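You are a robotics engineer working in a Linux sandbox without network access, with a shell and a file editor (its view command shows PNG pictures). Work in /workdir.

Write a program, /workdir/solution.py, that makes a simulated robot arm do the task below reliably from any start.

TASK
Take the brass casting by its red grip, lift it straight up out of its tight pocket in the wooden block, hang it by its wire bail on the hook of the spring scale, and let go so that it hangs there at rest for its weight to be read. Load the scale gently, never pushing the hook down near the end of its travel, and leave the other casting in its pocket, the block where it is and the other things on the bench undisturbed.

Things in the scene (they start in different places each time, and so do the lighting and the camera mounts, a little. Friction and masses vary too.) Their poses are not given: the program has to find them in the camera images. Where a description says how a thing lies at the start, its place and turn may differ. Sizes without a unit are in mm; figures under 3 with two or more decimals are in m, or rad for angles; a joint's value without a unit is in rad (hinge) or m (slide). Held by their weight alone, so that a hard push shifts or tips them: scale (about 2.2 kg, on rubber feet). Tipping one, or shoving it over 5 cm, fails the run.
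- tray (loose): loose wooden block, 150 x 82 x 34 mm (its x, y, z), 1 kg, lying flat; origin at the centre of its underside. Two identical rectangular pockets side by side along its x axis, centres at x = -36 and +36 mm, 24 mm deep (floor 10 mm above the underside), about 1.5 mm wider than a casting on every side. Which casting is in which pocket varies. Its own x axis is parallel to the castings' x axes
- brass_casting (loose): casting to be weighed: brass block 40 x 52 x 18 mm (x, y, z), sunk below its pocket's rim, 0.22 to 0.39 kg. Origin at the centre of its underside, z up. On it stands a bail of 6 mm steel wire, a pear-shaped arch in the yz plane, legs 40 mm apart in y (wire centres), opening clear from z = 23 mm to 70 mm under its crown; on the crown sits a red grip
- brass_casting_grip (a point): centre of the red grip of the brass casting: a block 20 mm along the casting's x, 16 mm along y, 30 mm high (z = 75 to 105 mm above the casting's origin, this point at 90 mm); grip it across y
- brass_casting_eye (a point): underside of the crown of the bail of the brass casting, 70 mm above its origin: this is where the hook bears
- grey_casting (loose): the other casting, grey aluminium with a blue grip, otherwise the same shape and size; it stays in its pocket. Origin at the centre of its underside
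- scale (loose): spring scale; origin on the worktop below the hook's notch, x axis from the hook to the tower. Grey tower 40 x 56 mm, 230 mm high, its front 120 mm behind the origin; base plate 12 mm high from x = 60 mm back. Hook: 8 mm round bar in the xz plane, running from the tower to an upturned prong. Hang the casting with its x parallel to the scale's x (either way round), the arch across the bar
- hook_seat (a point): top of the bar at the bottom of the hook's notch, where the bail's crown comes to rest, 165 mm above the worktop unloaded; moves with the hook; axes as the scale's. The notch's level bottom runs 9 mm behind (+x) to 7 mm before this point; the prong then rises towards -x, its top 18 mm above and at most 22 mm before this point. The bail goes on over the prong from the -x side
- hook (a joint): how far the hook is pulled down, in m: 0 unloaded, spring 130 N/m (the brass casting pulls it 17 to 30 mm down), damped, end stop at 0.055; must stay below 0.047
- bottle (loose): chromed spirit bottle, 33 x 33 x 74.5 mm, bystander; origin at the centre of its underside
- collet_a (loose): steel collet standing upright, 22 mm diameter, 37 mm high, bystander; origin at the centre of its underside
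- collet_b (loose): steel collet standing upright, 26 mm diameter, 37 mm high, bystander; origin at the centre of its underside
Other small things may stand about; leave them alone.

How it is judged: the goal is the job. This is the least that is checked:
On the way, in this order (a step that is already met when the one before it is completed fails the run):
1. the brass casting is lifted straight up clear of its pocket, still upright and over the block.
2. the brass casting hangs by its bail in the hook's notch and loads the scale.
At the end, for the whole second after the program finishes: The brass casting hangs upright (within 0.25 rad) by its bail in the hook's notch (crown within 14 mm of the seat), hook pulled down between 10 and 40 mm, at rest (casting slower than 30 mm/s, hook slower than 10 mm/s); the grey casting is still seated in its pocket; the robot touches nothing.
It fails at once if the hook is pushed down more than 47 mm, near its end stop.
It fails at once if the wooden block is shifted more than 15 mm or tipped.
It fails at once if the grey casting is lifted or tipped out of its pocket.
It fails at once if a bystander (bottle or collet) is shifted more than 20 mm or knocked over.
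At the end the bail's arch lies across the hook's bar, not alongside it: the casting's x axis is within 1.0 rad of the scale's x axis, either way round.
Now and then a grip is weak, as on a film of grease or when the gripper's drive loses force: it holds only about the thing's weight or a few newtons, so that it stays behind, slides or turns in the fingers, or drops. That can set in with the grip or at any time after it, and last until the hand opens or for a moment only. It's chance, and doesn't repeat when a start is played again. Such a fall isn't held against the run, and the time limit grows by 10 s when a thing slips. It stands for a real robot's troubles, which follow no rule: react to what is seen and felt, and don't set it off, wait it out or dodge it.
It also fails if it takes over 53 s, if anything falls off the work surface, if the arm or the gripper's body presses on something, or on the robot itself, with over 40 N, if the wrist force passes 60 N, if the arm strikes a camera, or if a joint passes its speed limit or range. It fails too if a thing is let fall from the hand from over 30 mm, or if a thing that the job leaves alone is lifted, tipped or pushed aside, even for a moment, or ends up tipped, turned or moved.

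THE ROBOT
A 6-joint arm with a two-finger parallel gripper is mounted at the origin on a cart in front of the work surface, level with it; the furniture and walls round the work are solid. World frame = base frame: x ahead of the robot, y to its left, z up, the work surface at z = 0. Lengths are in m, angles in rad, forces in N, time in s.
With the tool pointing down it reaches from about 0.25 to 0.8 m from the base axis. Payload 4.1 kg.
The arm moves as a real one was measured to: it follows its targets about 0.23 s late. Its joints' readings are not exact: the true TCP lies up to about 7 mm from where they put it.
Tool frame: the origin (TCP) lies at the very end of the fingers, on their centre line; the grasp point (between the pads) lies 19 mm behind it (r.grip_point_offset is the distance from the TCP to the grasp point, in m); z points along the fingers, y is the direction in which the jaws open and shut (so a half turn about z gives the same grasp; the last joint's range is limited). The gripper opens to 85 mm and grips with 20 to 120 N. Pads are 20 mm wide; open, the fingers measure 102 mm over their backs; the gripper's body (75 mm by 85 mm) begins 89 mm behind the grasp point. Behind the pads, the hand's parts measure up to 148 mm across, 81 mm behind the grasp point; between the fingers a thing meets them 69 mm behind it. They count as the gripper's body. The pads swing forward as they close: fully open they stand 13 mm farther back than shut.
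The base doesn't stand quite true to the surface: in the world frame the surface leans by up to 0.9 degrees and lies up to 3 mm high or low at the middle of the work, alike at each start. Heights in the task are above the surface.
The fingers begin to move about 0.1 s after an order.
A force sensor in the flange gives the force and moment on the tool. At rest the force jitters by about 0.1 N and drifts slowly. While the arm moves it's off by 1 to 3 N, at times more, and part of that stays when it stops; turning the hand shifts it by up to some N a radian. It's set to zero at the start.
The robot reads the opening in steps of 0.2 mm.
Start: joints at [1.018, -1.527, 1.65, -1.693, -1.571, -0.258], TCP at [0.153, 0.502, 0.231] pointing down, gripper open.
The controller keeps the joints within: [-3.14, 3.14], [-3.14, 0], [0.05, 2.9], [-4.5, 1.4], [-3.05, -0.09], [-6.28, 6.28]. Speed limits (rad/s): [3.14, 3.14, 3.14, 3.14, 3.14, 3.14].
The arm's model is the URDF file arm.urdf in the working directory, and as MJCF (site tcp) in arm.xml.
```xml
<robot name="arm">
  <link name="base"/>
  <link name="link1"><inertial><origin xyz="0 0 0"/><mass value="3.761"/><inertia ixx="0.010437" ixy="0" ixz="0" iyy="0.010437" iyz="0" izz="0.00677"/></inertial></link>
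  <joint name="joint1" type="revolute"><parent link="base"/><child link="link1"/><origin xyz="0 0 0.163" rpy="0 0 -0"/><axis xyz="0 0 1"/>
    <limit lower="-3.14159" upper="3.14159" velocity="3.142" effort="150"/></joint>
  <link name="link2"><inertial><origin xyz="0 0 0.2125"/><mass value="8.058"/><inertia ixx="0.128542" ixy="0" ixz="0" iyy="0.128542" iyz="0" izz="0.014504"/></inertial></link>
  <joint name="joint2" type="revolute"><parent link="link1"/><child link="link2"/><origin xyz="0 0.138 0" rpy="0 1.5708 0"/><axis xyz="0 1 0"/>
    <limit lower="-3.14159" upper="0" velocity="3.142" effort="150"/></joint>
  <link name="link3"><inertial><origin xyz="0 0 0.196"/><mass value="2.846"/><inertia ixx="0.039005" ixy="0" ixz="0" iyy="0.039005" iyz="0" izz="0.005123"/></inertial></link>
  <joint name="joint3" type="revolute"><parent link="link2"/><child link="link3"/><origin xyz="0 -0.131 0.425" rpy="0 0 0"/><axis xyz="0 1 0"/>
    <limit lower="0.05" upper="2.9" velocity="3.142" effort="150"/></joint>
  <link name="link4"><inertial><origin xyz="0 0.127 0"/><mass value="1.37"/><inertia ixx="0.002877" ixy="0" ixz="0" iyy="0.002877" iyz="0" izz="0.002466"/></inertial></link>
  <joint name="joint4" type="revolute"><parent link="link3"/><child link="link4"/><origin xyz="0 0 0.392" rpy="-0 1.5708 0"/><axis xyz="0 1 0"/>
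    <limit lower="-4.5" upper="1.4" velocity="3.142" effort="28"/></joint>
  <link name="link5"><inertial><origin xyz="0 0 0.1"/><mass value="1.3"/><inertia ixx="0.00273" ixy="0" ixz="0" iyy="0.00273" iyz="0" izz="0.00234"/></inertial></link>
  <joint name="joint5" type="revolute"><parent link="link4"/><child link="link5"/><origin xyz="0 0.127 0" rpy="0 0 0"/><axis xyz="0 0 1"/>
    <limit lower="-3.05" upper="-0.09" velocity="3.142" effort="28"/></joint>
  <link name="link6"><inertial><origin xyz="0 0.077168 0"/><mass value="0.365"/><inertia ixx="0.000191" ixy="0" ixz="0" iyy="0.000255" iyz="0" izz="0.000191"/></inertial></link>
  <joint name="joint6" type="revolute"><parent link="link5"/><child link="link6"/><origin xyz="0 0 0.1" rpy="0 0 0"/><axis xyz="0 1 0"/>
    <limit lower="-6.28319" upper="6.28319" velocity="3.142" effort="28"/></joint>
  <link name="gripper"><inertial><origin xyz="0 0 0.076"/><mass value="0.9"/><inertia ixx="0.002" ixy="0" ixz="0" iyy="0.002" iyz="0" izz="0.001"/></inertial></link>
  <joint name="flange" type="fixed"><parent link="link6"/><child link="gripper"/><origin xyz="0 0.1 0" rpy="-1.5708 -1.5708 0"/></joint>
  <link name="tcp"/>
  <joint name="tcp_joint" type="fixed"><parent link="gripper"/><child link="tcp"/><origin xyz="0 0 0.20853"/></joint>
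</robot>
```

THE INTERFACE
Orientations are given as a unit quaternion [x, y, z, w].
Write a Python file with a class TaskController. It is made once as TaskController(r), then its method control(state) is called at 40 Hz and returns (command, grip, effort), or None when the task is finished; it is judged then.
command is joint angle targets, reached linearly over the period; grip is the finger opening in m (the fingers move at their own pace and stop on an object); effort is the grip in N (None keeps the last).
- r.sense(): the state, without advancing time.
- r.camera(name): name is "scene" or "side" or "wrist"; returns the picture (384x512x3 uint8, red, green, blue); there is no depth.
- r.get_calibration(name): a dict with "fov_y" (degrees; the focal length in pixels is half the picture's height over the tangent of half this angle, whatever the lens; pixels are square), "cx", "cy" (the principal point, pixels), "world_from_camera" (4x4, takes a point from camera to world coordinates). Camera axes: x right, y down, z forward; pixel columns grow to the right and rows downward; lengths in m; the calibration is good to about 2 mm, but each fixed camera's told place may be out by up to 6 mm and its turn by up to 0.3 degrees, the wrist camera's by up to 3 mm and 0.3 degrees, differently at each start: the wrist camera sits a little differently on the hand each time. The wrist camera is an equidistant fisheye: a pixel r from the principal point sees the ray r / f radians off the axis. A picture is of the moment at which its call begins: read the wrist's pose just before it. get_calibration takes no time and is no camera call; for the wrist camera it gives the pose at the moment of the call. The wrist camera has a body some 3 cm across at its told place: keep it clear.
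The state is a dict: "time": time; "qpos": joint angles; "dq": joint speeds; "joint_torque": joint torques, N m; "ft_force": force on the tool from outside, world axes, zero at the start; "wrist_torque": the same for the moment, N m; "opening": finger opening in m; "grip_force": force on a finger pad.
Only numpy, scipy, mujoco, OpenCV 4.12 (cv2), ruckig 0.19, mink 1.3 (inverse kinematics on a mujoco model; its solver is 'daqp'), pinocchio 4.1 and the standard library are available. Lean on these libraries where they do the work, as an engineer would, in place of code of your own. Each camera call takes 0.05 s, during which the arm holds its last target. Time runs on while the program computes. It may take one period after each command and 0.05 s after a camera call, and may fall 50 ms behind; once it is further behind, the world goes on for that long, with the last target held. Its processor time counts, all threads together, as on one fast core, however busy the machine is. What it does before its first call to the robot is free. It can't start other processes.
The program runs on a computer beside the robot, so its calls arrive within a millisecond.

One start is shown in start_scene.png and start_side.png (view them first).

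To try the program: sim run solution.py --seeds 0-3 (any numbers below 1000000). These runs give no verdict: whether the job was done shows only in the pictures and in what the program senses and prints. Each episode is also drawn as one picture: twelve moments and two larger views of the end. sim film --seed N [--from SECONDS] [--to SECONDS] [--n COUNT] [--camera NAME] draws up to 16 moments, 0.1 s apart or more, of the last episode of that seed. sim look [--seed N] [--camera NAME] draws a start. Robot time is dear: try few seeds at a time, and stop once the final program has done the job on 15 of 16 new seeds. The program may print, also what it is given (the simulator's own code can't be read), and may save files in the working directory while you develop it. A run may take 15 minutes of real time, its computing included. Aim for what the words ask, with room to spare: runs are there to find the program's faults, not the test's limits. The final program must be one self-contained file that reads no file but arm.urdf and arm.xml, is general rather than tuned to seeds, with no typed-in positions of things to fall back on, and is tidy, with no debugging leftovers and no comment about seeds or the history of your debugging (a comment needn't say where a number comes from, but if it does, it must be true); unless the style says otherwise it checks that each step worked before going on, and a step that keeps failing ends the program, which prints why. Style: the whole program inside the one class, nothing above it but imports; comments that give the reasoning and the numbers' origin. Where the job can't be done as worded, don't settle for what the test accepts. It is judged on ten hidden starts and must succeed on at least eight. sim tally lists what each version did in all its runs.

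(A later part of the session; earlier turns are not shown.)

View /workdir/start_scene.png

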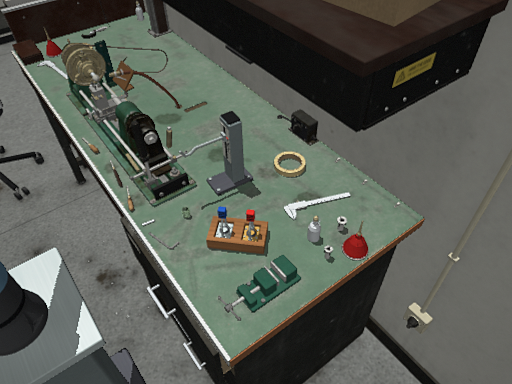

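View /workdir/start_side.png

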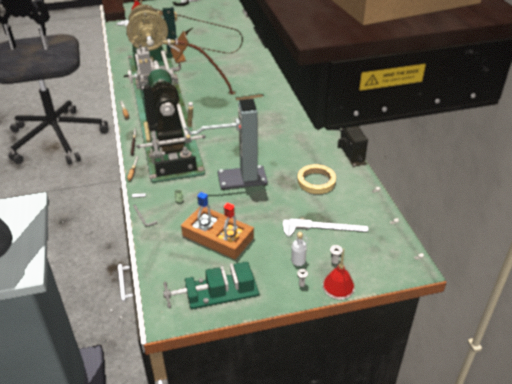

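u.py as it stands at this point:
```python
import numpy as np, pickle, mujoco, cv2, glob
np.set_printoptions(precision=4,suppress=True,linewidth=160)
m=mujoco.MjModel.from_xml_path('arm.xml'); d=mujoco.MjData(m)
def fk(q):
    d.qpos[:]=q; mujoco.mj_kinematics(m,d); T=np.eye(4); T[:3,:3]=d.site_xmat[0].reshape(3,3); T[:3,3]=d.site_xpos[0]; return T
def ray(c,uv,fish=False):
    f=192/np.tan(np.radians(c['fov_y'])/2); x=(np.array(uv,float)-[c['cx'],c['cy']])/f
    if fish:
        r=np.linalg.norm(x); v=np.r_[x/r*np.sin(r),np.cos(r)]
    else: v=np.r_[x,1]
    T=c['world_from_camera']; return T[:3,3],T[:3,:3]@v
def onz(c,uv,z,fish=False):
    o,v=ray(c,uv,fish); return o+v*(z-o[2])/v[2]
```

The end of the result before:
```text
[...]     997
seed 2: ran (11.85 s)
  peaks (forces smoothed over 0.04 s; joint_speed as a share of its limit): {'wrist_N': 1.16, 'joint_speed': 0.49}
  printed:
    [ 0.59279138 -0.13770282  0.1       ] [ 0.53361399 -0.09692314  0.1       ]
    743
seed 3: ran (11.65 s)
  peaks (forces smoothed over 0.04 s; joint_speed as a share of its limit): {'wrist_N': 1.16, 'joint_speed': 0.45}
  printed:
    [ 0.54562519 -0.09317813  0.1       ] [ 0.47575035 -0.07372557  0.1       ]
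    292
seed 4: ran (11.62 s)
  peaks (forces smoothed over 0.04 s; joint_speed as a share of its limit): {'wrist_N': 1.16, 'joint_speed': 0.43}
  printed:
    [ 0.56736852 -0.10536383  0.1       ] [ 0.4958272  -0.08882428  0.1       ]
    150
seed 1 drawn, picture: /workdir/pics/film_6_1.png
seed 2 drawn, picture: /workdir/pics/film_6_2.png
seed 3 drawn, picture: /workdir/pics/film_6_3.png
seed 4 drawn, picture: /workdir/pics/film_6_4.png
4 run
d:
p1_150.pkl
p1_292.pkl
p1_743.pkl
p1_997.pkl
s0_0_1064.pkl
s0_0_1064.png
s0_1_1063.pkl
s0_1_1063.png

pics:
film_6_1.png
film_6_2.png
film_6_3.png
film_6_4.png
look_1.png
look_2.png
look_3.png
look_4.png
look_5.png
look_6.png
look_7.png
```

```bash
cd /workdir; python -c "
from u import *
for t in [997,743,292,150]:
  sh,_=pickle.load(open(f'd/p1_{t}.pkl','rb'))
  im=[s[1][...,::-1] for s in sh[2:]]
  cv2.imwrite(f'd/m{t}.png',cv2.resize(np.vstack([np.hstack(im[0:3]),np.hstack(im[3:6])]),None,fx=1.3,fy=1.3,interpolation=cv2.INTER_CUBIC))
"
```

View /workdir/d/m997.png

View /workdir/d/m743.png

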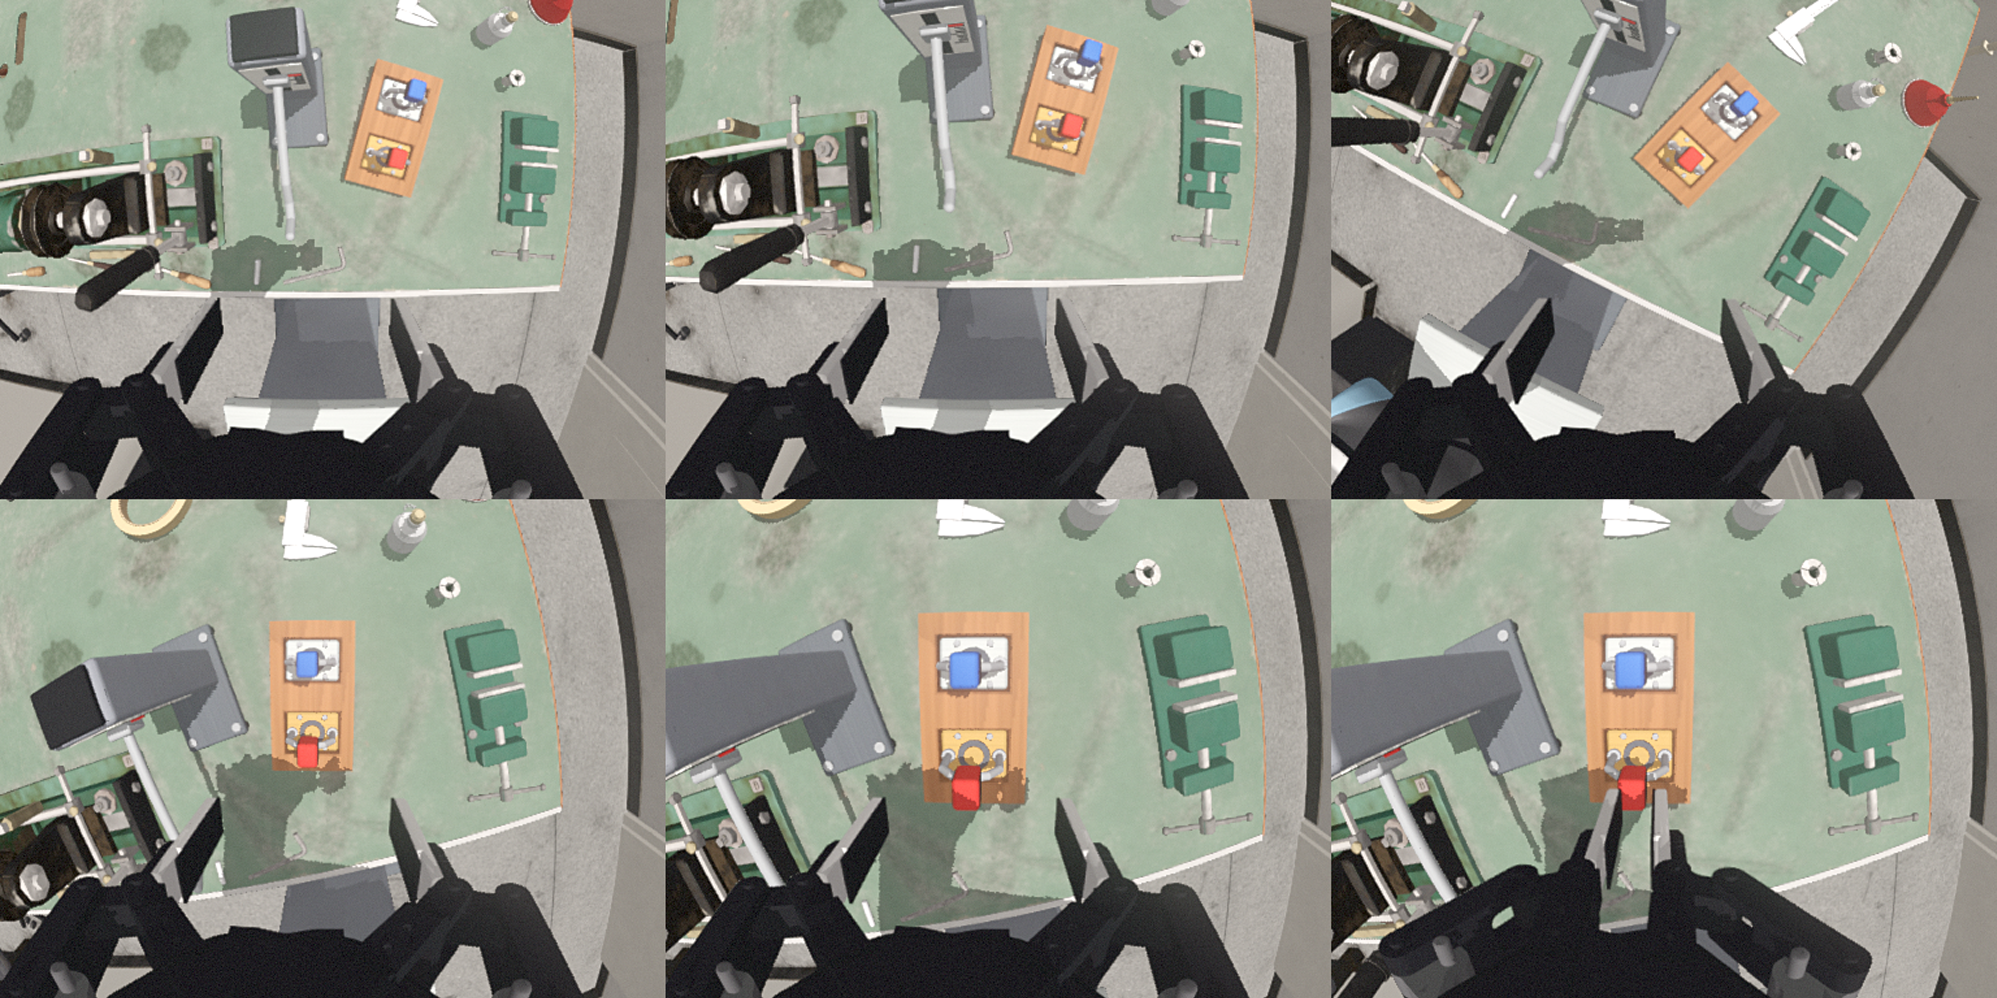

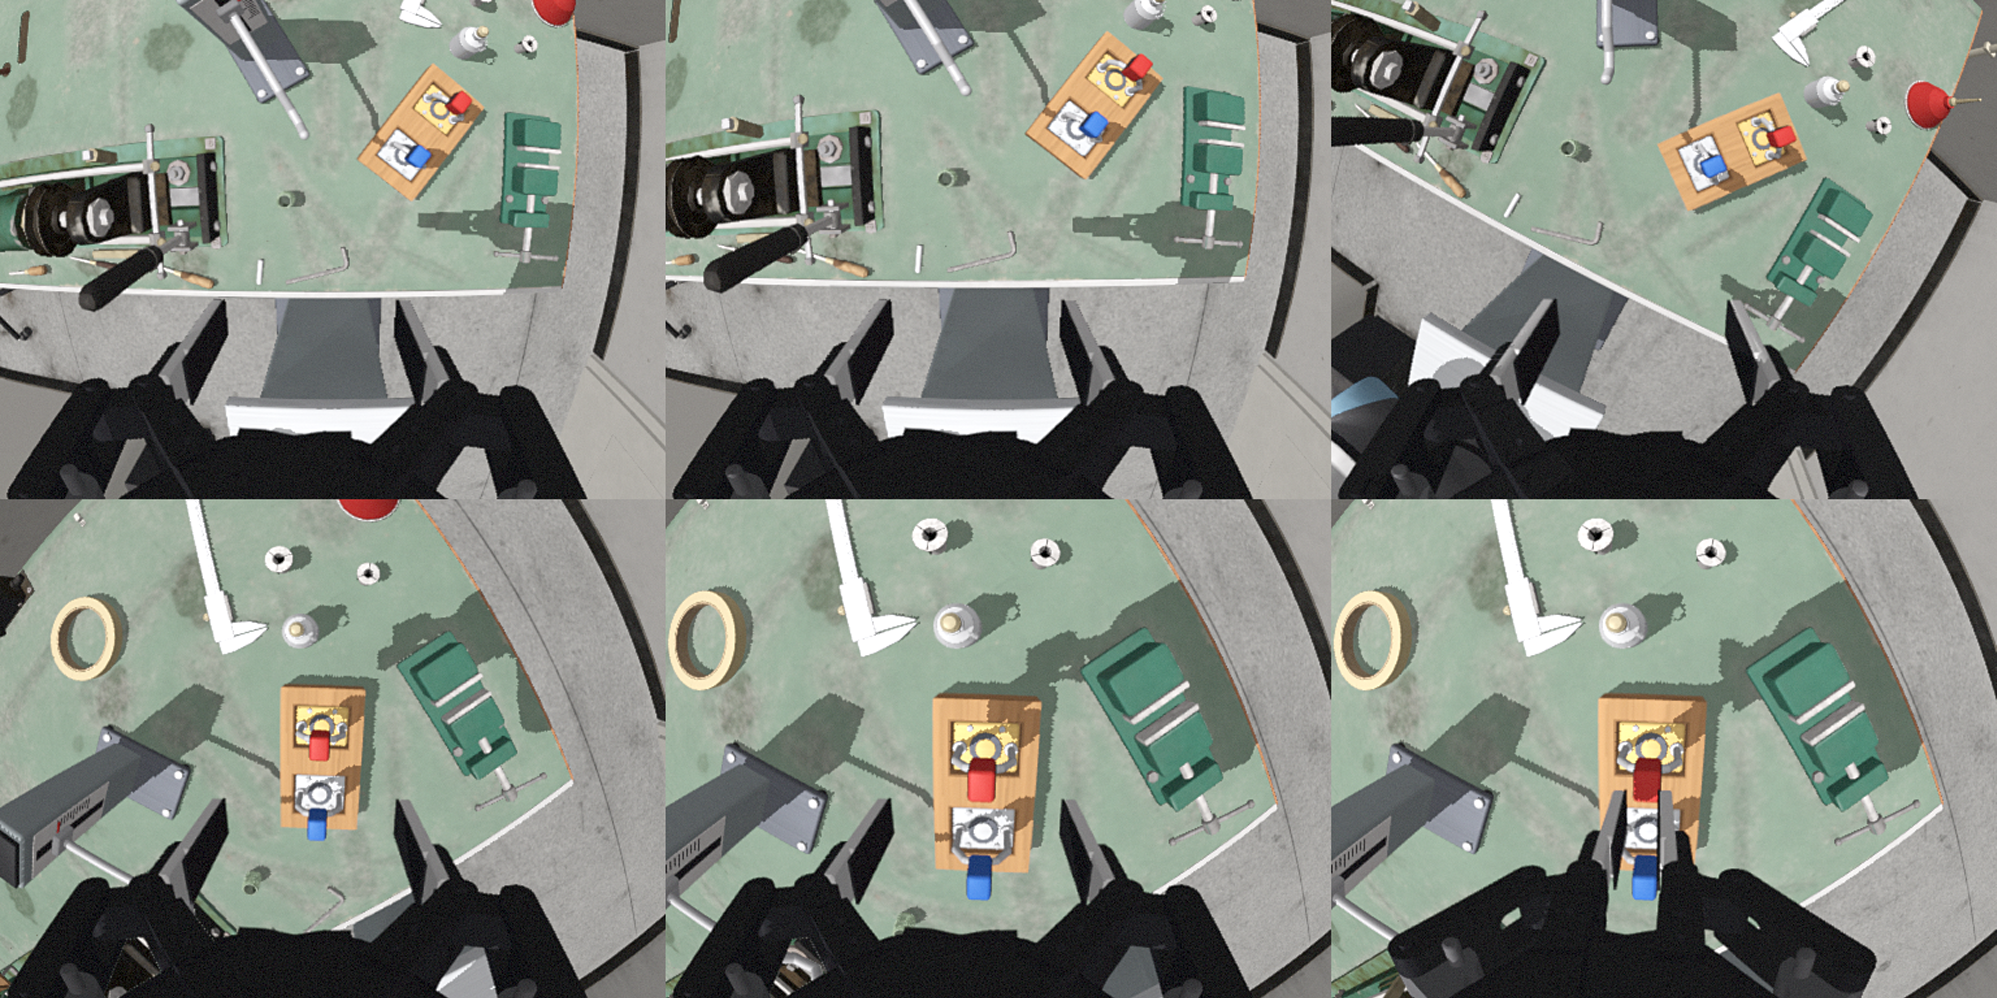

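```bash
cd /workdir; python -c "
from u import *
sh,_=pickle.load(open(f'd/p1_997.pkl','rb'))
def crop(i,x,y,w=130,h=200,k=5):
  return cv2.resize(sh[i][1][y:y+h,x:x+w,::-1],None,fx=k,fy=k,interpolation=cv2.INTER_CUBIC)
cv2.imwrite('m.png',np.hstack([crop(2,150,0),crop(3,150,0),crop(4,140,0)]))
cv2.imwrite('m2.png',np.hstack([crop(5,10,80,200,200),crop(6,180,80,120,200)]))
"
```

View /workdir/m.png

View /workdir/m2.png

View /workdir/pics/film_6_1.png

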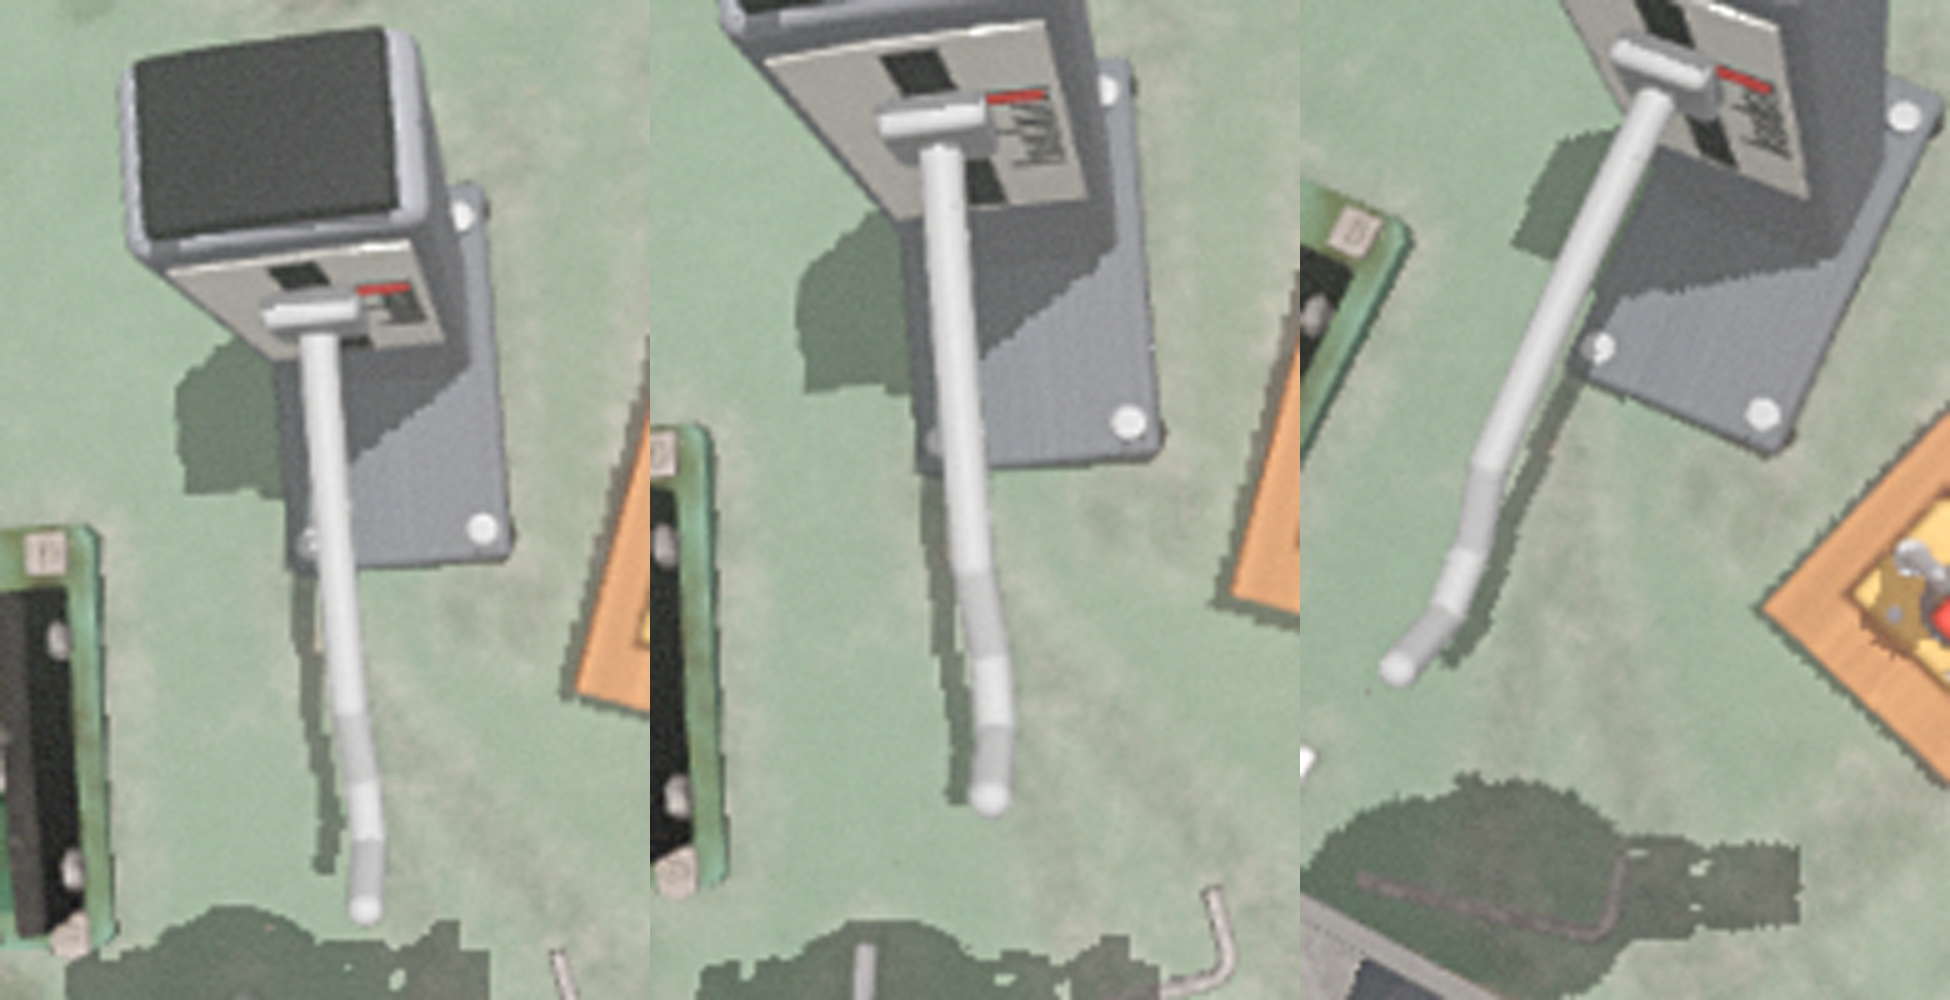

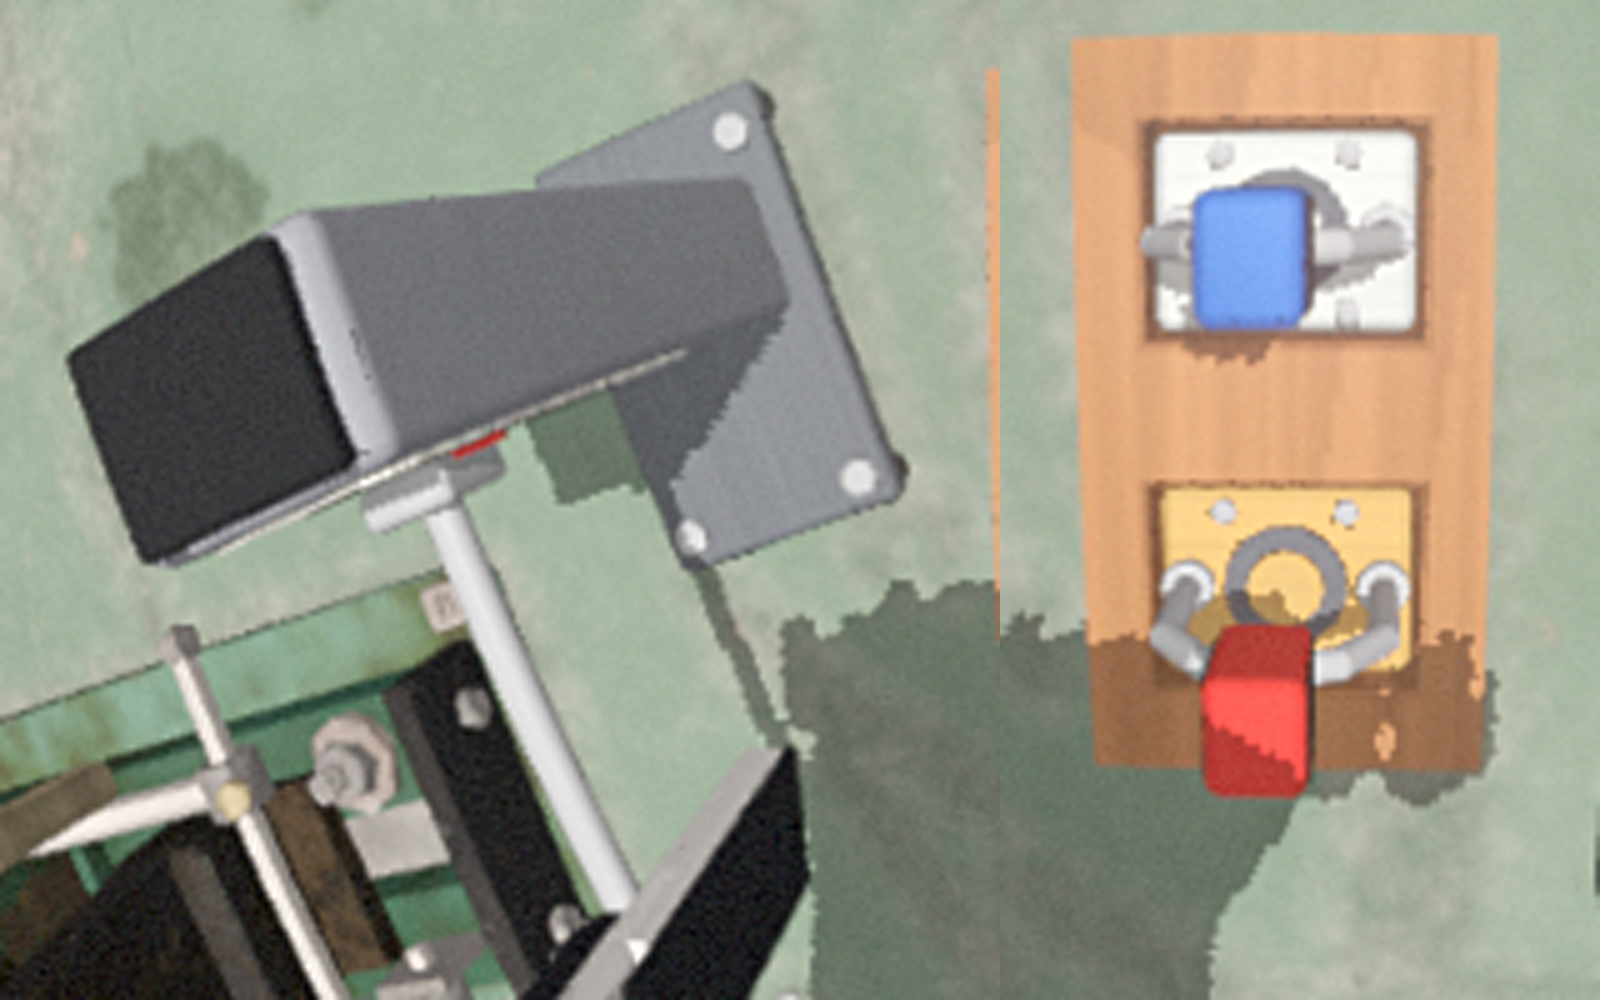

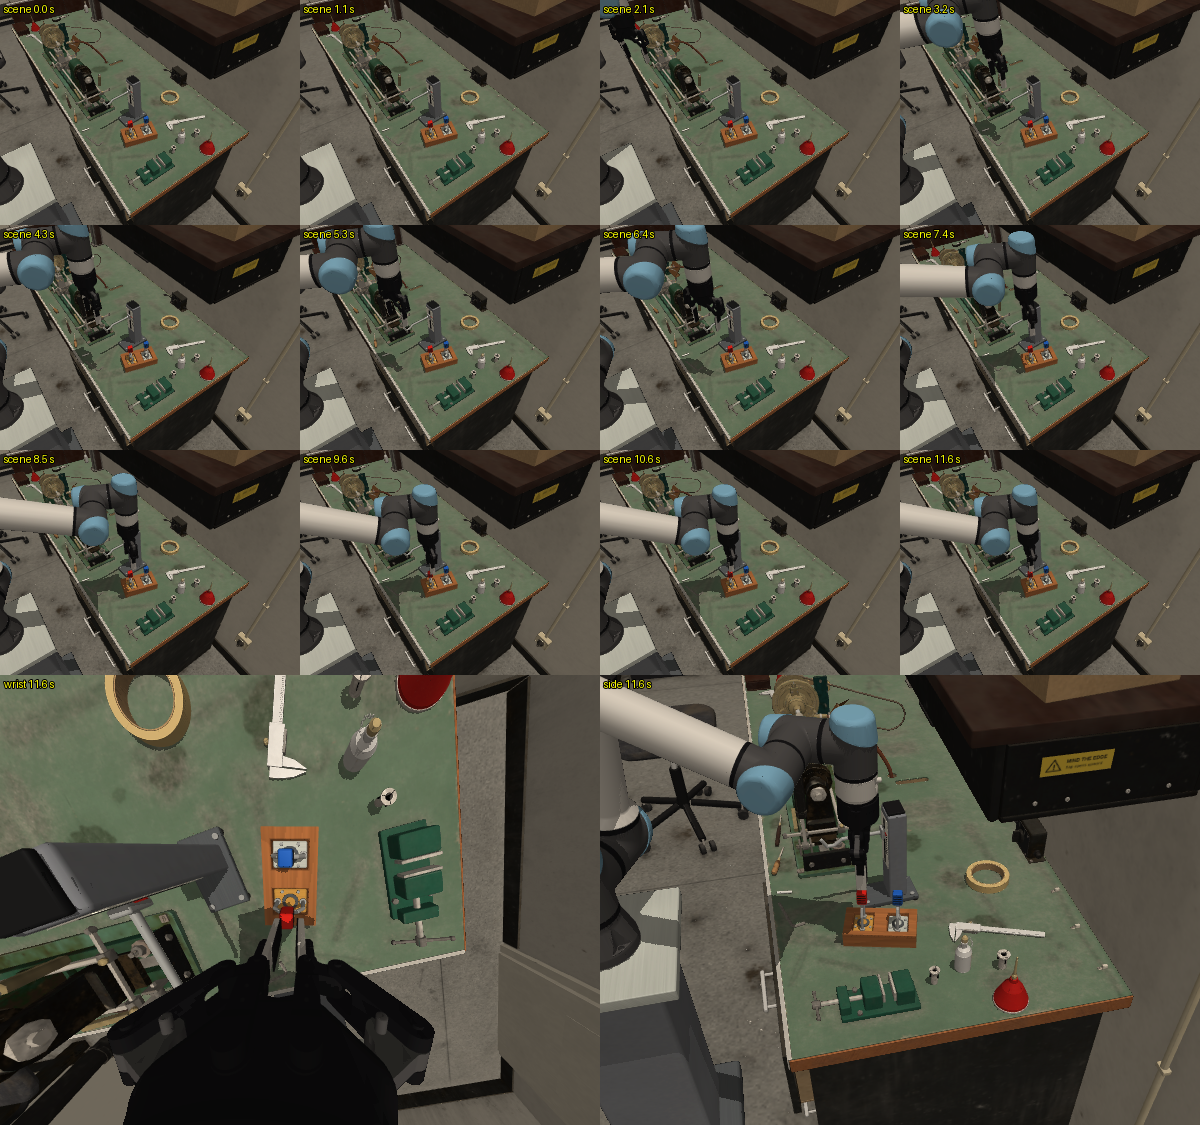

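```bash
cd /workdir; cat >> u.py <<'E'
def tri(obs):
    A=np.zeros((3,3));b=np.zeros(3)
    for s,uv in obs:
        o,v=ray(s[2],uv,s[0]=='wrist'); v=v/np.linalg.norm(v); P=np.eye(3)-np.outer(v,v); A+=P;b+=P@o
    return np.linalg.solve(A,b)
E
python -c "
from u import *
sh,_=pickle.load(open(f'd/p1_997.pkl','rb'))
A=lambda x,y:(sh[2],((x+.5)/5-.5+150,(y+.5)/5-.5))
B=lambda x,y:(sh[3],((x-650+.5)/5-.5+150,(y+.5)/5-.5))
C=lambda x,y:(sh[4],((x-1300+.5)/5-.5+140,(y+.5)/5-.5))
D=lambda x,y:(sh[5],((x+.5)/5-.5+10,(y+.5)/5-.5+80))
P=dict(tip=[A(365,908),B(990,797),C(1397,668)],n1=[A(368,838),B(995,724),C(1447,611)],n2=[A(363,785),B(989,660),C(1464,556)],r=[A(349,716),B(974,574),C(1489,470)],root=[A(319,340),B(941,153),C(1656,99),D(445,515)],
s1=[A(482,528),B(1128,421),C(1763,413),D(857,477)],s2=[A(462,215),B(1106,89),C(1904,116),D(730,131)],s3=[C(1600,347),D(690,536)],
c1=[A(135,63),D(68,358)],c2=[A(384,27),D(272,236)],c3=[A(398,208),D(352,465)],c4=[A(148,238),D(146,562)],
b1=[A(512,556),B(1162,454),C(1782,452),D(900,500)],b2=[A(484,183),B(1130,58),C(1942,98),D(760,80)],b3=[A(290,566),B(920,468),C(1572,368),D(690,568)])
W={k:tri(v) for k,v in P.items()}
x=W['root']-W['tip'];x[2]=0;x/=np.linalg.norm(x);R=np.array([x,[-x[1],x[0],0],[0,0,1]]);o=W['n1']+(W['n2']-W['n1'])*7/16;o[2]=0;print(o,x)
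for k in W: print(k,R@(W[k]-o)*1000)
E=lambda i,x,y:(sh[i],(x/1.3,y/1.3))
print('lever',tri([E(2,88,297),E(3,712-665.6,278)]),tri([E(2,155,258),E(3,800-665.6,235)]))
for s in sh[2:]: print(np.linalg.inv(fk(s[3]['qpos']))@s[2]['world_from_camera'][:,3], s[3]['dq'],s[3]['opening'])
_,log=pickle.load(open(f'd/p1_997.pkl','rb'))
for st,T in log[::6]: print(round(st['time'],2),(fk(st['qpos'])[:3,3]-T[:3,3])*1000,st['ft_force'],st['wrist_torque'],st['opening'])
"
```

```text
[0.4841 0.0225 0.    ] [0.9977 0.0677 0.    ]
tip [-17.1924  -0.1925 173.1441]
n1 [ -5.7871   0.3281 150.2581]
n2 [  7.4405  -0.4219 157.7718]
r [ 24.7337   0.3807 164.3443]
root [105.7383  -0.1925 173.5304]
s1 [ 67.7676 -28.7389  13.8328]
s2 [168.8711 -28.8692  17.7657]
s3 [67.4709 23.7801 15.2697]
c1 [153.6295  23.8099 227.9639]
c2 [154.5607 -21.1615 226.7865]
c3 [119.4759 -21.4912 227.1219]
c4 [119.3653  22.975  227.8055]
b1 [ 58.1867 -38.0362  13.7211]
b2 [182.4453 -36.4944   4.8818]
b3 [59.3226 33.0892  4.6569]
lever [0.4421 0.164  0.2625] [0.4433 0.1526 0.1577]
[ 0.0789  0.0108 -0.188   1.    ] [-0.0046  0.0022 -0.0014  0.0012 -0.0006  0.0015] 0.08504400000000001
[ 0.0789  0.0108 -0.188   1.    ] [ 0.0004 -0.0022  0.0031 -0.0018  0.0021 -0.    ] 0.08504400000000001
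[ 0.0789  0.0108 -0.188   1.    ] [-0.001   0.0005  0.0006 -0.     -0.0006 -0.0062] 0.08504400000000001
[ 0.0789  0.0108 -0.188   1.    ] [ 0.001   0.0017  0.0004 -0.0005  0.0012  0.0071] 0.08504400000000001
[ 0.0789  0.0108 -0.188   1.    ] [ 0.0001  0.0019  0.0025 -0.002   0.0013 -0.0003] 0.08504400000000001
[ 0.0789  0.0108 -0.188   1.    ] [-0.001   0.001   0.0001  0.0009 -0.0012 -0.    ] 0.015960000000000002
0.0 [0. 0. 0.] [0. 0. 0.] [0.0084 0.0056 0.0032] 0.0855
0.25 [-0.0069 -0.0298 -4.4136] [-0.1185  0.0547 -0.5923] [ 0.0065 -0.0046  0.0033] 0.08504400000000001
0.4 [ -0.0603  -0.1093 -24.8206] [ 0.4682  0.3736 -0.6794] [0.005  0.0043 0.0031] 0.08504400000000001
0.55 [  0.0734   0.1073 -43.1495] [ 0.3747  0.67   -0.4174] [-0.012   0.0112 -0.0096] 0.08504400000000001
0.7 [  0.3553   0.5874 -36.9698] [ 0.0403  0.101  -1.1498] [-0.0198  0.005   0.0081] 0.08504400000000001
0.85 [  0.3851   0.6124 -16.0725] [ 0.0198 -0.0424  1.0328] [ 0.0028 -0.0016  0.0029] 0.08504400000000001
1.0 [-2.0913  4.026  -4.8256] [-0.1566  0.5693  1.0946] [ 0.0214  0.0122 -0.0008] 0.08504400000000001
1.15 [-12.9243  21.3174  -0.6227] [-0.4953  1.1331 -0.5648] [0.0949 0.0597 0.006 ] 0.08504400000000001
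1.3 [-27.9109  46.2401   1.4655] [-1.1782  1.3779  1.4606] [0.1357 0.0801 0.0222] 0.08504400000000001
1.45 [-38.8758  65.8019   2.8716] [ 0.0893  1.6379 -0.5503] [0.0992 0.0716 0.0167] 0.08504400000000001
1.6 [-42.1684  73.2693   3.6078] [-1.8837  1.1475 -0.945 ] [ 0.0337  0.0207 -0.0078] 0.08504400000000001
1.75 [-42.8116  75.5793   3.7405] [-2.3975 -0.1653 -0.6059] [-0.0029  0.0172  0.0149] 0.08504400000000001
1.9 [-42.9712  76.463    3.5745] [-1.6518 -0.5069  0.7088] [-0.0061  0.0178 -0.01  ] 0.08504400000000001
2.05 [-43.1382  77.0126   3.3484] [-3.0679 -0.4897  0.0665] [-0.0041  0.0184 -0.0012] 0.08504400000000001
2.2 [-43.2886  77.5368   3.2609] [-3.0454 -0.1341 -1.0394] [-0.0125  0.0347  0.0065] 0.08504400000000001
2.35 [-43.5164  77.9837   3.1633] [-4.3233 -0.0051  0.2199] [0.0026 0.0405 0.007 ] 0.08504400000000001
2.5 [-40.1726  72.3758   3.0162] [-5.1075  0.1712 -0.1857] [-0.0293  0.0305 -0.0054] 0.08504400000000001
2.65 [-28.8625  52.6687   2.2963] [-5.3678 -0.4238  0.8576] [-0.1027 -0.0366 -0.0097] 0.08504400000000001
2.8 [-14.3443  26.6253   1.1448] [-6.1199 -0.5283  0.4792] [-0.1309 -0.038  -0.0226] 0.08504400000000001
2.95 [-4.6809  8.8403  0.2978] [-7.3463 -0.3117  0.1561] [-0.0904 -0.008  -0.0359] 0.08504400000000001
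3.1 [-1.3717  2.5732  0.0937] [-7.3568  0.5821  0.1751] [-0.0319  0.0176 -0.032 ] 0.08504400000000001
3.25 [-0.3731  0.6989  0.0287] [-6.2334  0.8299 -0.3181] [-0.0156  0.0336 -0.0241] 0.08504400000000001
3.4 [-0.1015  0.2083  0.001 ] [-7.088   0.7138  0.5357] [ 0.0048  0.041  -0.0224] 0.08504400000000001
3.6 [0.7658 0.0355 1.061 ] [-6.8167  0.9353 -0.2521] [ 0.0026  0.037  -0.0208] 0.08504400000000001
3.75 [ 9.5845 -0.0103 12.7207] [-5.8162  1.0412 -0.0476] [ 0.0043 -0.0104 -0.0157] 0.08504400000000001
3.9 [17.4172 -0.0809 23.1066] [-7.0613  0.4529  0.9483] [-0.0014 -0.0132 -0.0302] 0.08504400000000001
4.05 [11.5385 -0.087  15.3291] [-7.0436  0.8986 -0.2613] [ 0.0024  0.0655 -0.0239] 0.08504400000000001
4.2 [ 3.9549 -0.0287  5.3375] [-7.0829 -0.3166 -0.2838] [-0.0172  0.0735 -0.0389] 0.08504400000000001
4.35 [ 1.2042 -0.0136  1.664 ] [-7.6559  0.8858  0.208 ] [ 0.0027  0.0518 -0.0276] 0.08504400000000001
4.5 [0.3274 0.0033 0.4488] [-6.9604  0.2759  0.2058] [-0.0008  0.0513 -0.0399] 0.08504400000000001
4.65 [ 0.0931 -0.0025  0.1299] [-7.173  -0.2263 -0.0229] [ 0.0045  0.0424 -0.0352] 0.08504400000000001
4.85 [-0.1844  0.8461 -0.0679] [-6.8995  0.3429 -0.2692] [-0.0049  0.0448 -0.0304] 0.08504400000000001
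5.0 [-2.6463 10.6247 -1.3149] [-7.5205 -0.0487  0.0981] [ 0.0355  0.0612 -0.0369] 0.08504400000000001
5.15 [-6.7443 27.3153 -3.3978] [-6.6315  1.038   0.6403] [ 0.0882  0.0555 -0.0194] 0.08504400000000001
5.3 [-8.645  35.8978 -4.3762] [-6.5902 -0.158   0.4344] [ 0.0455  0.039  -0.0135] 0.08504400000000001
5.45 [-6.4174 27.6198 -3.3729] [-5.1215 -0.9878 -0.2953] [-0.0377  0.0176 -0.0088] 0.08504400000000001
5.6 [-2.6917 12.1173 -1.4879] [-5.5205 -0.198  -0.4148] [-0.0879  0.0145  0.0231] 0.08504400000000001
5.75 [-0.8155  3.7999 -0.4725] [-3.9072 -0.3946  0.1338] [-0.051   0.0103  0.0011] 0.08504400000000001
5.9 [-0.2375  1.0794 -0.1453] [-4.5617 -0.4226 -0.0022] [-0.0167  0.026   0.0074] 0.08504400000000001
6.05 [-0.0612  0.3151 -0.0419] [-4.5364 -0.3054  0.0982] [-0.001   0.0309  0.0057] 0.08504400000000001
6.2 [-0.0199  0.0871 -0.0124] [-4.782  -0.1734  0.1667] [-0.0148  0.0363  0.0207] 0.08504400000000001
6.4 [-1.9758  0.1455  1.1848] [-5.0727 -0.4158  0.2032] [0.0062 0.0264 0.0246] 0.08504400000000001
6.55 [-11.215    0.7494   6.6534] [-4.279   0.2531  0.3145] [0.0067 0.0761 0.0197] 0.08504400000000001
6.7 [-24.2351   1.528   14.5577] [-6.5528 -1.8843  0.8795] [-0.0027  0.1081 -0.0035] 0.08504400000000001
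6.85 [-32.6228   1.9434  19.7494] [-6.1008  0.244  -0.3262] [ 0.0034  0.0737 -0.0031] 0.08504400000000001
7.0 [-28.95     1.5949  17.5978] [-6.368 -0.253  0.059] [-0.0061  0.0012 -0.0204] 0.08504400000000001
7.15 [-17.5497   0.9216  10.6638] [-7.0018  1.7119 -0.1915] [-0.0121 -0.0253 -0.0369] 0.08504400000000001
7.3 [-6.5891  0.3232  3.8828] [-7.7922  0.4797 -0.7944] [ 0.0101 -0.0116 -0.0565] 0.08504400000000001
7.45 [-2.0013  0.1062  1.1467] [-8.1631  1.3891  0.0186] [ 0.0045  0.0243 -0.056 ] 0.08504400000000001
7.6 [-0.5487  0.0358  0.3242] [-8.1434  1.6098  0.193 ] [ 0.0058  0.0408 -0.0508] 0.08504400000000001
7.75 [-0.1609  0.0077  0.0775] [-7.8579  0.9188  0.5801] [ 0.0012  0.0296 -0.0581] 0.08504400000000001
7.95 [-0.0262  0.0042  0.177 ] [-7.7757  1.1631  0.3384] [ 0.0055  0.0309 -0.056 ] 0.08504400000000001
8.1 [ 0.0176 -0.0269  9.6223] [-7.9423  1.187   1.1412] [-0.0067  0.037  -0.058 ] 0.08504400000000001
8.25 [ 0.2533 -0.1128 32.3539] [-8.7989  1.6825  1.0795] [ 0.0156  0.0372 -0.0435] 0.08504400000000001
8.4 [ 0.5752 -0.2535 42.5593] [-7.3525  1.5866  0.8376] [ 0.0061  0.0565 -0.0423] 0.08504400000000001
8.55 [ 0.5294 -0.2268 27.6738] [-8.0929  1.7251  0.152 ] [-0.0067  0.0382 -0.0483] 0.08504400000000001
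8.7 [ 0.1699 -0.0876  9.8239] [-8.0642  1.1055 -0.6953] [-0.004   0.033  -0.0539] 0.08504400000000001
8.85 [ 0.0694 -0.0303  2.9077] [-7.8886  1.4018  0.3464] [-0.0013  0.0418 -0.0444] 0.08504400000000001
9.0 [-0.0007  0.004   0.8004] [-8.0877  1.3154  0.3222] [ 0.0144  0.0379 -0.0466] 0.08504400000000001
9.15 [0.0013 0.006  0.2126] [-7.6401  1.18    0.4066] [-0.0013  0.0356 -0.0463] 0.08504400000000001
9.35 [0.0051 0.0044 0.0529] [-7.9668  1.0868  0.3176] [-0.0047  0.0433 -0.0509] 0.08504400000000001
9.5 [-0.018   0.0063 -0.0036] [-7.8552  1.3964  0.1035] [ 0.0004  0.0352 -0.0508] 0.067944
9.65 [-0.0108  0.0194 -0.0055] [-7.8006  1.1468  0.2198] [ 0.0058  0.0308 -0.0558] 0.045372
9.8 [-0.0039 -0.0067  0.0056] [-8.1466  1.1849  0.4692] [ 0.0058  0.0387 -0.0626] 0.0228
9.95 [-0.0101 -0.0096 -0.0031] [-8.1749  1.2487  0.4312] [ 0.0041  0.0396 -0.0495] 0.015960000000000002
10.1 [0.0028 0.0042 0.0049] [-8.2412  1.3704  0.1519] [-0.0029  0.0405 -0.0572] 0.015960000000000002
10.25 [-0.004  -0.0082 -0.0176] [-7.9663  1.0559  0.3339] [-0.0067  0.0378 -0.0518] 0.015960000000000002
```

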